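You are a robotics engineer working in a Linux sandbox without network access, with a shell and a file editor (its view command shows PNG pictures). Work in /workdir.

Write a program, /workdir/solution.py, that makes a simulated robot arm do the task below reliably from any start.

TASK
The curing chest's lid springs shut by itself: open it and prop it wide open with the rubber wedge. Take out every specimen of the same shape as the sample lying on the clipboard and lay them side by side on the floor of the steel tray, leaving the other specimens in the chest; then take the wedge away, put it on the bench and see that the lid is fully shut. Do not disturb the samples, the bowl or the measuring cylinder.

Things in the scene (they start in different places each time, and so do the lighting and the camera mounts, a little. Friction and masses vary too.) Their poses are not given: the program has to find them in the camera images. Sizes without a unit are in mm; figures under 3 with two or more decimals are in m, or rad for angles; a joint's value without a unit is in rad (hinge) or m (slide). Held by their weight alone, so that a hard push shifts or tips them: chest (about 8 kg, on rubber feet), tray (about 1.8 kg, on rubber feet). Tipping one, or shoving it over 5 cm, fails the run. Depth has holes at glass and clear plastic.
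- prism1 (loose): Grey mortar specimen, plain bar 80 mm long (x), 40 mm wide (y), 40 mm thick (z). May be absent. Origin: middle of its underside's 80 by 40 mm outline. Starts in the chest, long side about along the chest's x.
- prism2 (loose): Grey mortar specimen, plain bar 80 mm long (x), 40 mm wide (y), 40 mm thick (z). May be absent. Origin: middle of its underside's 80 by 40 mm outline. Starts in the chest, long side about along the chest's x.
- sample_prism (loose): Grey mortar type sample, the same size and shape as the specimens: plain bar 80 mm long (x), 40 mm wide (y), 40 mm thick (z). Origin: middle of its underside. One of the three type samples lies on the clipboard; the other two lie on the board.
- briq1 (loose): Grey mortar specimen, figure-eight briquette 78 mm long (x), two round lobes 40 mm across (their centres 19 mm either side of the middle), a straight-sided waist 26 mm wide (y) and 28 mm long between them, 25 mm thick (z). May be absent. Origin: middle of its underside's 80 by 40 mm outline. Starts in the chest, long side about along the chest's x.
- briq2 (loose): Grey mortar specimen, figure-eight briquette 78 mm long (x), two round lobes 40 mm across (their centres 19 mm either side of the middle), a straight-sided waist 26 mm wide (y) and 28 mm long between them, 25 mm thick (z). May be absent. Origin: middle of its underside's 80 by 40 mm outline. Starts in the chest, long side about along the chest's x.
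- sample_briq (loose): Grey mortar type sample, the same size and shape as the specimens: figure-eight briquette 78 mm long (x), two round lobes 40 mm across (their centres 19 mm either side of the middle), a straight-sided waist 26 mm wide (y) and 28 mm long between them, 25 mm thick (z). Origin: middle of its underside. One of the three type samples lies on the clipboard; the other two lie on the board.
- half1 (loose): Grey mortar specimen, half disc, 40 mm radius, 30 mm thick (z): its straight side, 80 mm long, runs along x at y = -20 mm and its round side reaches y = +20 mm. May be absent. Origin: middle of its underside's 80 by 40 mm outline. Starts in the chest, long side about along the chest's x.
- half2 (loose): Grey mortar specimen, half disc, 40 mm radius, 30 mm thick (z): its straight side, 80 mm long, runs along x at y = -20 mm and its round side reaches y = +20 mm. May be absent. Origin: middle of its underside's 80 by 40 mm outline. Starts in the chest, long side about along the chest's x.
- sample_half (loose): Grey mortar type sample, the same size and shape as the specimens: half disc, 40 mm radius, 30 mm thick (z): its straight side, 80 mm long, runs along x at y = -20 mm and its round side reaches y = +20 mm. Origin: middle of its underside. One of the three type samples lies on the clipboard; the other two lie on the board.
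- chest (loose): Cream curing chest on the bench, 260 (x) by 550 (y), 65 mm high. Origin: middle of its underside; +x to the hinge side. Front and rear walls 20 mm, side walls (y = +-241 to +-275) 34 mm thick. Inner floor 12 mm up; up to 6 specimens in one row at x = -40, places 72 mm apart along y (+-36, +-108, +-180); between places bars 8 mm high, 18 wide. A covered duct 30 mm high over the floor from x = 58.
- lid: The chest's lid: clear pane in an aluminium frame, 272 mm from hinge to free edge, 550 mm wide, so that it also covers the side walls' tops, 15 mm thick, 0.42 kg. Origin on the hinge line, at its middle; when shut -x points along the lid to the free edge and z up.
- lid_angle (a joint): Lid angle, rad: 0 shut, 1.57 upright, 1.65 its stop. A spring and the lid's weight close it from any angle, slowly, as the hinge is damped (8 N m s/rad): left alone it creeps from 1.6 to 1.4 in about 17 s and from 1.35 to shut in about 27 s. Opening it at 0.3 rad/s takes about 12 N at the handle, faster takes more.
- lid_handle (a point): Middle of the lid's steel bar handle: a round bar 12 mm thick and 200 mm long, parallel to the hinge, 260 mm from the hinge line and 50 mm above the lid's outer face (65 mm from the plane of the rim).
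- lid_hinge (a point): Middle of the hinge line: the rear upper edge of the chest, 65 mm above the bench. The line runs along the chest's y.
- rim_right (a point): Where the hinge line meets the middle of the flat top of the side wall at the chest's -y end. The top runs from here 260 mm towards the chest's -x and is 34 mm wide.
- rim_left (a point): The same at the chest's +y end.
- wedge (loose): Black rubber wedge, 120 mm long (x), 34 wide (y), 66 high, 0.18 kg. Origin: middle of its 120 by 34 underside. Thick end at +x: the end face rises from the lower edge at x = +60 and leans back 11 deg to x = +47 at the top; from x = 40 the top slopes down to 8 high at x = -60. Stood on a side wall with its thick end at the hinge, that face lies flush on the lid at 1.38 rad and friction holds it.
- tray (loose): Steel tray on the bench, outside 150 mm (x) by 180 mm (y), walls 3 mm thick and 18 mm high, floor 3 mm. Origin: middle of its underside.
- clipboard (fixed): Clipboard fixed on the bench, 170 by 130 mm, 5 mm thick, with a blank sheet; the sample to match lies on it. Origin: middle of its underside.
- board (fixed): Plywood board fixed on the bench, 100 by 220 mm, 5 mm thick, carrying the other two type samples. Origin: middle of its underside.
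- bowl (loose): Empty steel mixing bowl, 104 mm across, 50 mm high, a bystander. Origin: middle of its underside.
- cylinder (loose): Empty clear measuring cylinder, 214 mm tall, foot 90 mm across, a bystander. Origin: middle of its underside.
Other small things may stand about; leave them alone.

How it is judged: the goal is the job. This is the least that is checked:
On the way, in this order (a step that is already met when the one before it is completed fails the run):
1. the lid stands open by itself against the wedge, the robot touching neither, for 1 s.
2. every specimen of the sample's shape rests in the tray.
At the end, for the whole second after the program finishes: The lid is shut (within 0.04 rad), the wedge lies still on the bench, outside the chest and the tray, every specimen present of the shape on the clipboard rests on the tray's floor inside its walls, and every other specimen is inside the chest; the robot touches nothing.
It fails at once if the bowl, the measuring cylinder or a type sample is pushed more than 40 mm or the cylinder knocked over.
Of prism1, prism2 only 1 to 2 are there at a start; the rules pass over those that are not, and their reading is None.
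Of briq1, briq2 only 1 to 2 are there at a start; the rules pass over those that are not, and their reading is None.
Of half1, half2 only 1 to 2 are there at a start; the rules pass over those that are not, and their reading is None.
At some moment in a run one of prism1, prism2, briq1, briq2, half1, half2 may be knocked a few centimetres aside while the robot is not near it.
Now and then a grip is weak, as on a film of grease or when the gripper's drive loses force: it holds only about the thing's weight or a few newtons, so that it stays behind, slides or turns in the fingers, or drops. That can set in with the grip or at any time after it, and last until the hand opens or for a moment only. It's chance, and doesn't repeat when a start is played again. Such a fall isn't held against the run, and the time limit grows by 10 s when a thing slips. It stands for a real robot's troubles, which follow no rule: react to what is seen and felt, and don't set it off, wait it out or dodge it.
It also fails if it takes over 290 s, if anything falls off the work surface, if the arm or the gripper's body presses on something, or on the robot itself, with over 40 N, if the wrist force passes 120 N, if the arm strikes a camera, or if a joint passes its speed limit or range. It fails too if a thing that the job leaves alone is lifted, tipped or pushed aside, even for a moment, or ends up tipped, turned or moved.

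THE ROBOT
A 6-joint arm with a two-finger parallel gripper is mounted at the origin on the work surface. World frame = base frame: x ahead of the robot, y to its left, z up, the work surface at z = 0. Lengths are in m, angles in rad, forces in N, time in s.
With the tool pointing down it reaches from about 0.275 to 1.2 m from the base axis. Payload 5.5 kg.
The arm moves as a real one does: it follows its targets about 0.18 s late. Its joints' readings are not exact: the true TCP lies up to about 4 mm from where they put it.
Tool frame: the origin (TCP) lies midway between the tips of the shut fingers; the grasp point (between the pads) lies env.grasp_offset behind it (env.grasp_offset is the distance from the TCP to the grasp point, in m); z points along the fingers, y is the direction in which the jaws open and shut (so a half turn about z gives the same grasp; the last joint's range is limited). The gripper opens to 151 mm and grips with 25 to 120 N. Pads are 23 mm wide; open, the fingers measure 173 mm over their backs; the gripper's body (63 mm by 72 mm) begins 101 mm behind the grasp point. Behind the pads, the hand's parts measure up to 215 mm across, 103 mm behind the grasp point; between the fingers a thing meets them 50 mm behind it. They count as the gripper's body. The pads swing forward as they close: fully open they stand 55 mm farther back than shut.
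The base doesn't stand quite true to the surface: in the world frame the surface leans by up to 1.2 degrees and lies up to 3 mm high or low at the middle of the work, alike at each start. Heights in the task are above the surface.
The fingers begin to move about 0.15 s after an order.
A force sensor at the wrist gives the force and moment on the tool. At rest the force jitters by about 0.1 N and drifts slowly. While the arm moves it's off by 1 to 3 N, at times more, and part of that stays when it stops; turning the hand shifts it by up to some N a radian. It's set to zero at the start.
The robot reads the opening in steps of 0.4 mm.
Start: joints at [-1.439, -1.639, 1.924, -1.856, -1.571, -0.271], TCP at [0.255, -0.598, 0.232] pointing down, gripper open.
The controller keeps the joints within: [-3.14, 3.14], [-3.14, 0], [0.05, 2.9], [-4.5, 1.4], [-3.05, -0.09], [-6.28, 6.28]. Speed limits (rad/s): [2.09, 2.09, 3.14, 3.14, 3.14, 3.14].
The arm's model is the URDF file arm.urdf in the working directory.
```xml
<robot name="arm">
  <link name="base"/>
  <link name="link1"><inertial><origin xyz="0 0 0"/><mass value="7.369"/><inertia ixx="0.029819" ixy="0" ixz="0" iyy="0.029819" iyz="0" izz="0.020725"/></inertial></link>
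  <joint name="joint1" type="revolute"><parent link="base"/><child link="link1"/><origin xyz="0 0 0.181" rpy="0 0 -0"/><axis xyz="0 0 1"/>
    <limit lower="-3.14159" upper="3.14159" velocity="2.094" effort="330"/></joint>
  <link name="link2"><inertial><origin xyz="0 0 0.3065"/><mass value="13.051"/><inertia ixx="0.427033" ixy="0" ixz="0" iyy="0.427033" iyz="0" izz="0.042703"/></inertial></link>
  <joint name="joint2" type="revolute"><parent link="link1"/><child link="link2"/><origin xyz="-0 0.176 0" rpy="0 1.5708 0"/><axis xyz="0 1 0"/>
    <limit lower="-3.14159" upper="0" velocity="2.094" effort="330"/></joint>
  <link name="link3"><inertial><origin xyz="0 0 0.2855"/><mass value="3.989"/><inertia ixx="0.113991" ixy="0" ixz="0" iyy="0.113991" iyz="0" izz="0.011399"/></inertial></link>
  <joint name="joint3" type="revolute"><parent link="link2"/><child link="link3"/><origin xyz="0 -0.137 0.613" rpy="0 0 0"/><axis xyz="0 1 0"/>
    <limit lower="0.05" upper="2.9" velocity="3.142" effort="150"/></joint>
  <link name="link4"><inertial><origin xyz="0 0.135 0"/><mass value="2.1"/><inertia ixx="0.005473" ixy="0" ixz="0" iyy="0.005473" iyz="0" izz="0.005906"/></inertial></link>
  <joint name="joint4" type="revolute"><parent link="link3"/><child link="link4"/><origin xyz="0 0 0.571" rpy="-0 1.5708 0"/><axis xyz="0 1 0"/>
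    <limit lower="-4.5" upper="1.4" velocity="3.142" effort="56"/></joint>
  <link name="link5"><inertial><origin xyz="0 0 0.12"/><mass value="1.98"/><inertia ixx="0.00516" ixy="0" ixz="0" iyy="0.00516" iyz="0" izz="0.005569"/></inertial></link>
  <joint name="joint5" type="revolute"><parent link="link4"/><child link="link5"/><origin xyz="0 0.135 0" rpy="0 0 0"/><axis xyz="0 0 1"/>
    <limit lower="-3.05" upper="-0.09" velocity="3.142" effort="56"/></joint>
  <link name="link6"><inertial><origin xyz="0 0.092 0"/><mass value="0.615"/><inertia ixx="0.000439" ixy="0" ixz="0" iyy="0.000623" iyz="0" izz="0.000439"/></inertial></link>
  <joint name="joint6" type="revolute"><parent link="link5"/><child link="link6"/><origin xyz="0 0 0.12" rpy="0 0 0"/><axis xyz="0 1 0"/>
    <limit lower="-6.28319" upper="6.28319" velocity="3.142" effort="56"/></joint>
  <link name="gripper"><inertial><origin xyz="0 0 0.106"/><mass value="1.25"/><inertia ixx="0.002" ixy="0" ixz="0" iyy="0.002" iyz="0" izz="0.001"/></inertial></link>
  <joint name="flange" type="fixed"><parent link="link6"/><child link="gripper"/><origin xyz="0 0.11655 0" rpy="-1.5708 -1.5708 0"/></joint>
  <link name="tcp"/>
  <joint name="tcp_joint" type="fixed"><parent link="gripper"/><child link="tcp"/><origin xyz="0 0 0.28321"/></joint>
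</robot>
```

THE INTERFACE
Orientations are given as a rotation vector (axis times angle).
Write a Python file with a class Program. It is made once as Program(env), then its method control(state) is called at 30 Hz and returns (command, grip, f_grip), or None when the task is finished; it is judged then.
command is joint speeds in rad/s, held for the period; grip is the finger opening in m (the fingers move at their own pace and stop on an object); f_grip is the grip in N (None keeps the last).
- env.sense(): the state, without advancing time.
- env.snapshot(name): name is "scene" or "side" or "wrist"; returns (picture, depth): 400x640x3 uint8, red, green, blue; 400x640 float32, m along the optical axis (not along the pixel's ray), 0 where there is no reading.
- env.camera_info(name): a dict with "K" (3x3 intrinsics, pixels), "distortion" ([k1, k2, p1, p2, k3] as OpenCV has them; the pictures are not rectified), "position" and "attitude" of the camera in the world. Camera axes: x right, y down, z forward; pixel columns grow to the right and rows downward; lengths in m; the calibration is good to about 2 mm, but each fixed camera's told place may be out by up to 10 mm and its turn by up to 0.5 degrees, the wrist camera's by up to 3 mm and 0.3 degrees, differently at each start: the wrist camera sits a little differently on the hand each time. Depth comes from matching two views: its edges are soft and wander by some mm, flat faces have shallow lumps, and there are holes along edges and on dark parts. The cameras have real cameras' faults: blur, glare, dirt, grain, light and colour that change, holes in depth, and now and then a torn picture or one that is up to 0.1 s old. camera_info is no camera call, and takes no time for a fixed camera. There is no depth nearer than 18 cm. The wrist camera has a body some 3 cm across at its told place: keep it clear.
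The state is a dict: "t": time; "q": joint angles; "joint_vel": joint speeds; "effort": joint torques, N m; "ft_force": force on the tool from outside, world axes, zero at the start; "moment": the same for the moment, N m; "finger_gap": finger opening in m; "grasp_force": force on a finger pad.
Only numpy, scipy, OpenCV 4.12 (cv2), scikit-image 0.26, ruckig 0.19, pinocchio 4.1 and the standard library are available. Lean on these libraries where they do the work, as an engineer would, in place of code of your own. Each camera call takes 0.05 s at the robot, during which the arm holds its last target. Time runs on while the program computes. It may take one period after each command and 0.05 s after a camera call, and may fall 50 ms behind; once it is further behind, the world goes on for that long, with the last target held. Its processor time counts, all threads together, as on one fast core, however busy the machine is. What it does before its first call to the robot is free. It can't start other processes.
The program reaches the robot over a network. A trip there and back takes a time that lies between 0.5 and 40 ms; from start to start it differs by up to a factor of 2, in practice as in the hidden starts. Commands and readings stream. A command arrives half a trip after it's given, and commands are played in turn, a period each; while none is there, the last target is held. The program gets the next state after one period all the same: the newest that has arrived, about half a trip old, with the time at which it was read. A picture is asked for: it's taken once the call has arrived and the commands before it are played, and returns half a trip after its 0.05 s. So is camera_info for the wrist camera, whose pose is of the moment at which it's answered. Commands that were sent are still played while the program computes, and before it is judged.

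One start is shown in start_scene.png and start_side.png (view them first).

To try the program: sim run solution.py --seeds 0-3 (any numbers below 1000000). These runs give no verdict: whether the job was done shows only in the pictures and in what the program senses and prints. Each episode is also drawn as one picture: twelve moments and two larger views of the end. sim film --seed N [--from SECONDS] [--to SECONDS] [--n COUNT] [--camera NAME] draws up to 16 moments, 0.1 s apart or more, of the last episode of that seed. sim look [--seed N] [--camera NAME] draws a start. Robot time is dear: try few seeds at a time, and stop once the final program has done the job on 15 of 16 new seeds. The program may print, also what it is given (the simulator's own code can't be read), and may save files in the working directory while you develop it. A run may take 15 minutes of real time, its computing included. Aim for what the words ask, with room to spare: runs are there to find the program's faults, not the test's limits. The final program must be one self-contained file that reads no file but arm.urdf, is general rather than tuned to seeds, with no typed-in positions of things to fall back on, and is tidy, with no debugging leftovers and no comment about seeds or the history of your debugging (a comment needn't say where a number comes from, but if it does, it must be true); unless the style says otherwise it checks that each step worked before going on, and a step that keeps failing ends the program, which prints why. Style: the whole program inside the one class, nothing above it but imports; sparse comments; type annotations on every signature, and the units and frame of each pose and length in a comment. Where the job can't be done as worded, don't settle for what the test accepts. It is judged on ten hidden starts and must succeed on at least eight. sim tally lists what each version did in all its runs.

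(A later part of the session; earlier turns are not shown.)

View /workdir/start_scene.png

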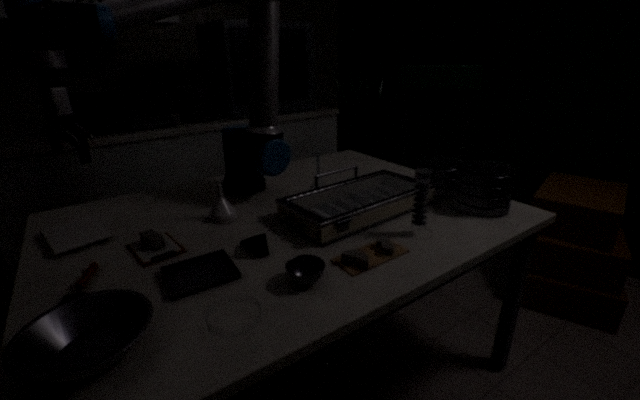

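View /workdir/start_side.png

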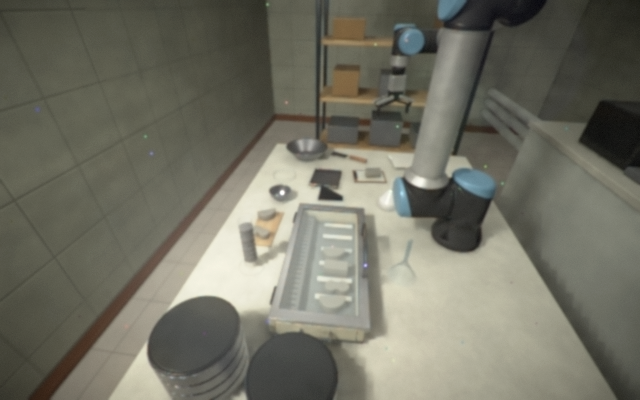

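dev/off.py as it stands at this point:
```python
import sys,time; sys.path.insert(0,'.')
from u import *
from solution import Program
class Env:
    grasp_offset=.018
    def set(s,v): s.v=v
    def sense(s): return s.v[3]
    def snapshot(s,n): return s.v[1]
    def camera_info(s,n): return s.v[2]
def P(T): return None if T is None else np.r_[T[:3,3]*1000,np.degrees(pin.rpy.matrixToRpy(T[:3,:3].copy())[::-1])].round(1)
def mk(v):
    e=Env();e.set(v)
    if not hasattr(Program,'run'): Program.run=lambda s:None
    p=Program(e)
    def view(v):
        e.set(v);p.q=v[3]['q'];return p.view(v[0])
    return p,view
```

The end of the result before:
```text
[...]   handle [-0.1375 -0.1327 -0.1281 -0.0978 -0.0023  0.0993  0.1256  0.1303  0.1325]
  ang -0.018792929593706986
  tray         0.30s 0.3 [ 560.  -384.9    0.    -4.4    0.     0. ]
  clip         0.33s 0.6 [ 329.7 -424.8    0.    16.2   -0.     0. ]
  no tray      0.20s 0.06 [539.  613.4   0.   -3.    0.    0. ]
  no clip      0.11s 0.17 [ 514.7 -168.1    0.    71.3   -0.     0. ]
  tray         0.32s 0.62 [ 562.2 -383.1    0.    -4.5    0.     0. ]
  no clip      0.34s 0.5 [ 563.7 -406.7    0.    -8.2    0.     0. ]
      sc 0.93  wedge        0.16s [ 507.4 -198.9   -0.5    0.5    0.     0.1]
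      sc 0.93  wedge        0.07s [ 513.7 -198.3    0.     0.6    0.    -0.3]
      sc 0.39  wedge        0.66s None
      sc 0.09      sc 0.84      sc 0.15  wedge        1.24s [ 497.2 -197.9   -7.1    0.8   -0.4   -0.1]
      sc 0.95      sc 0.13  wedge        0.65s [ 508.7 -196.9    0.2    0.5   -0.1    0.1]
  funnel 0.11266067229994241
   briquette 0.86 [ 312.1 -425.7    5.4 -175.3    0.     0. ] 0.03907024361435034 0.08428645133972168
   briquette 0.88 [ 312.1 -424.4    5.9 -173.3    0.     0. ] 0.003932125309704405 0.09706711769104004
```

```bash
cd /workdir; cat > dev/a4.py <<'E'
from off import *
ims=[]
for f in sorted(glob.glob('data/p1*'))[1:3]:
    V,L=pickle.load(open(f,'rb'));p,view=mk(V[2]);print(f)
    for i in (3,4,8): p.level(view(V[i]))
    _,l=p.find('lid',view(V[1]));v=view(V[5]);_,l=p.find('lid',v,l);C=l@p.pose((.006,0,0))
    q=p.into(C,v.points);q=q[q[...,2]>.06]
    a=q[(abs(q[:,1])<.12)&(q[:,0]>0)&(q[:,0]<.16)];print('rear',np.percentile(a,[1,50,99],axis=0).T.ravel())
    a=q[(abs(abs(q[:,1])-.18)<.04)&(q[:,0]<0)];print('front',np.percentile(a,[1,50,99],axis=0).T.ravel())
    for s in (-1,1): a=q[(abs(q[:,1]-s*.26)<.04)&(abs(q[:,0]+.05)<.04)];print('side',np.percentile(a,[1,50,99],axis=0).T.ravel())
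    x,y=np.mgrid[-.17:.17:.0005,-.32:.32:.0005];W=p.into(v.camera,p.out_of(C,np.dstack([x,y,x*0+.077])))
    uv=cv2.projectPoints(W.reshape(-1,3),np.zeros(3),np.zeros(3),v.info['K'],v.info['distortion'])[0].reshape(*x.shape,2).astype(np.float32)
    im=cv2.remap(V[5][1][0][...,::-1].copy(),uv,None,1);im[abs(p.box(x+.006,y,.272,.55))<.0003]=(0,0,255);ims.append(im)
cv2.imwrite('o.png',np.vstack(ims))
E
python3 dev/a4.py
```

View /workdir/o.png

```text
data/p1_16959847.pkl
rear [ 0.1032  0.1138  0.1331 -0.1179 -0.0033  0.1174  0.0657  0.0793  0.0818]
front [-0.1424 -0.1283 -0.114  -0.2188 -0.141   0.2181  0.0644  0.0753  0.0775]
side [-0.0891 -0.0514 -0.011  -0.2732 -0.2552 -0.239   0.0721  0.0764  0.0787]
side [-0.0894 -0.0516 -0.0107  0.2408  0.2564  0.2813  0.0655  0.0764  0.0788]
data/p1_16960275.pkl
rear [ 0.1043  0.1113  0.1268 -0.118  -0.0347  0.1144  0.0756  0.0794  0.0816]
front [-0.1419 -0.1279 -0.1129 -0.2186 -0.158   0.2182  0.0637  0.0752  0.0776]
side [-0.0892 -0.0516 -0.0108 -0.2709 -0.2532 -0.2369  0.0725  0.0764  0.0789]
side [-0.0895 -0.0408 -0.0107  0.2434  0.2586  0.2845  0.0664  0.0765  0.0794]
```

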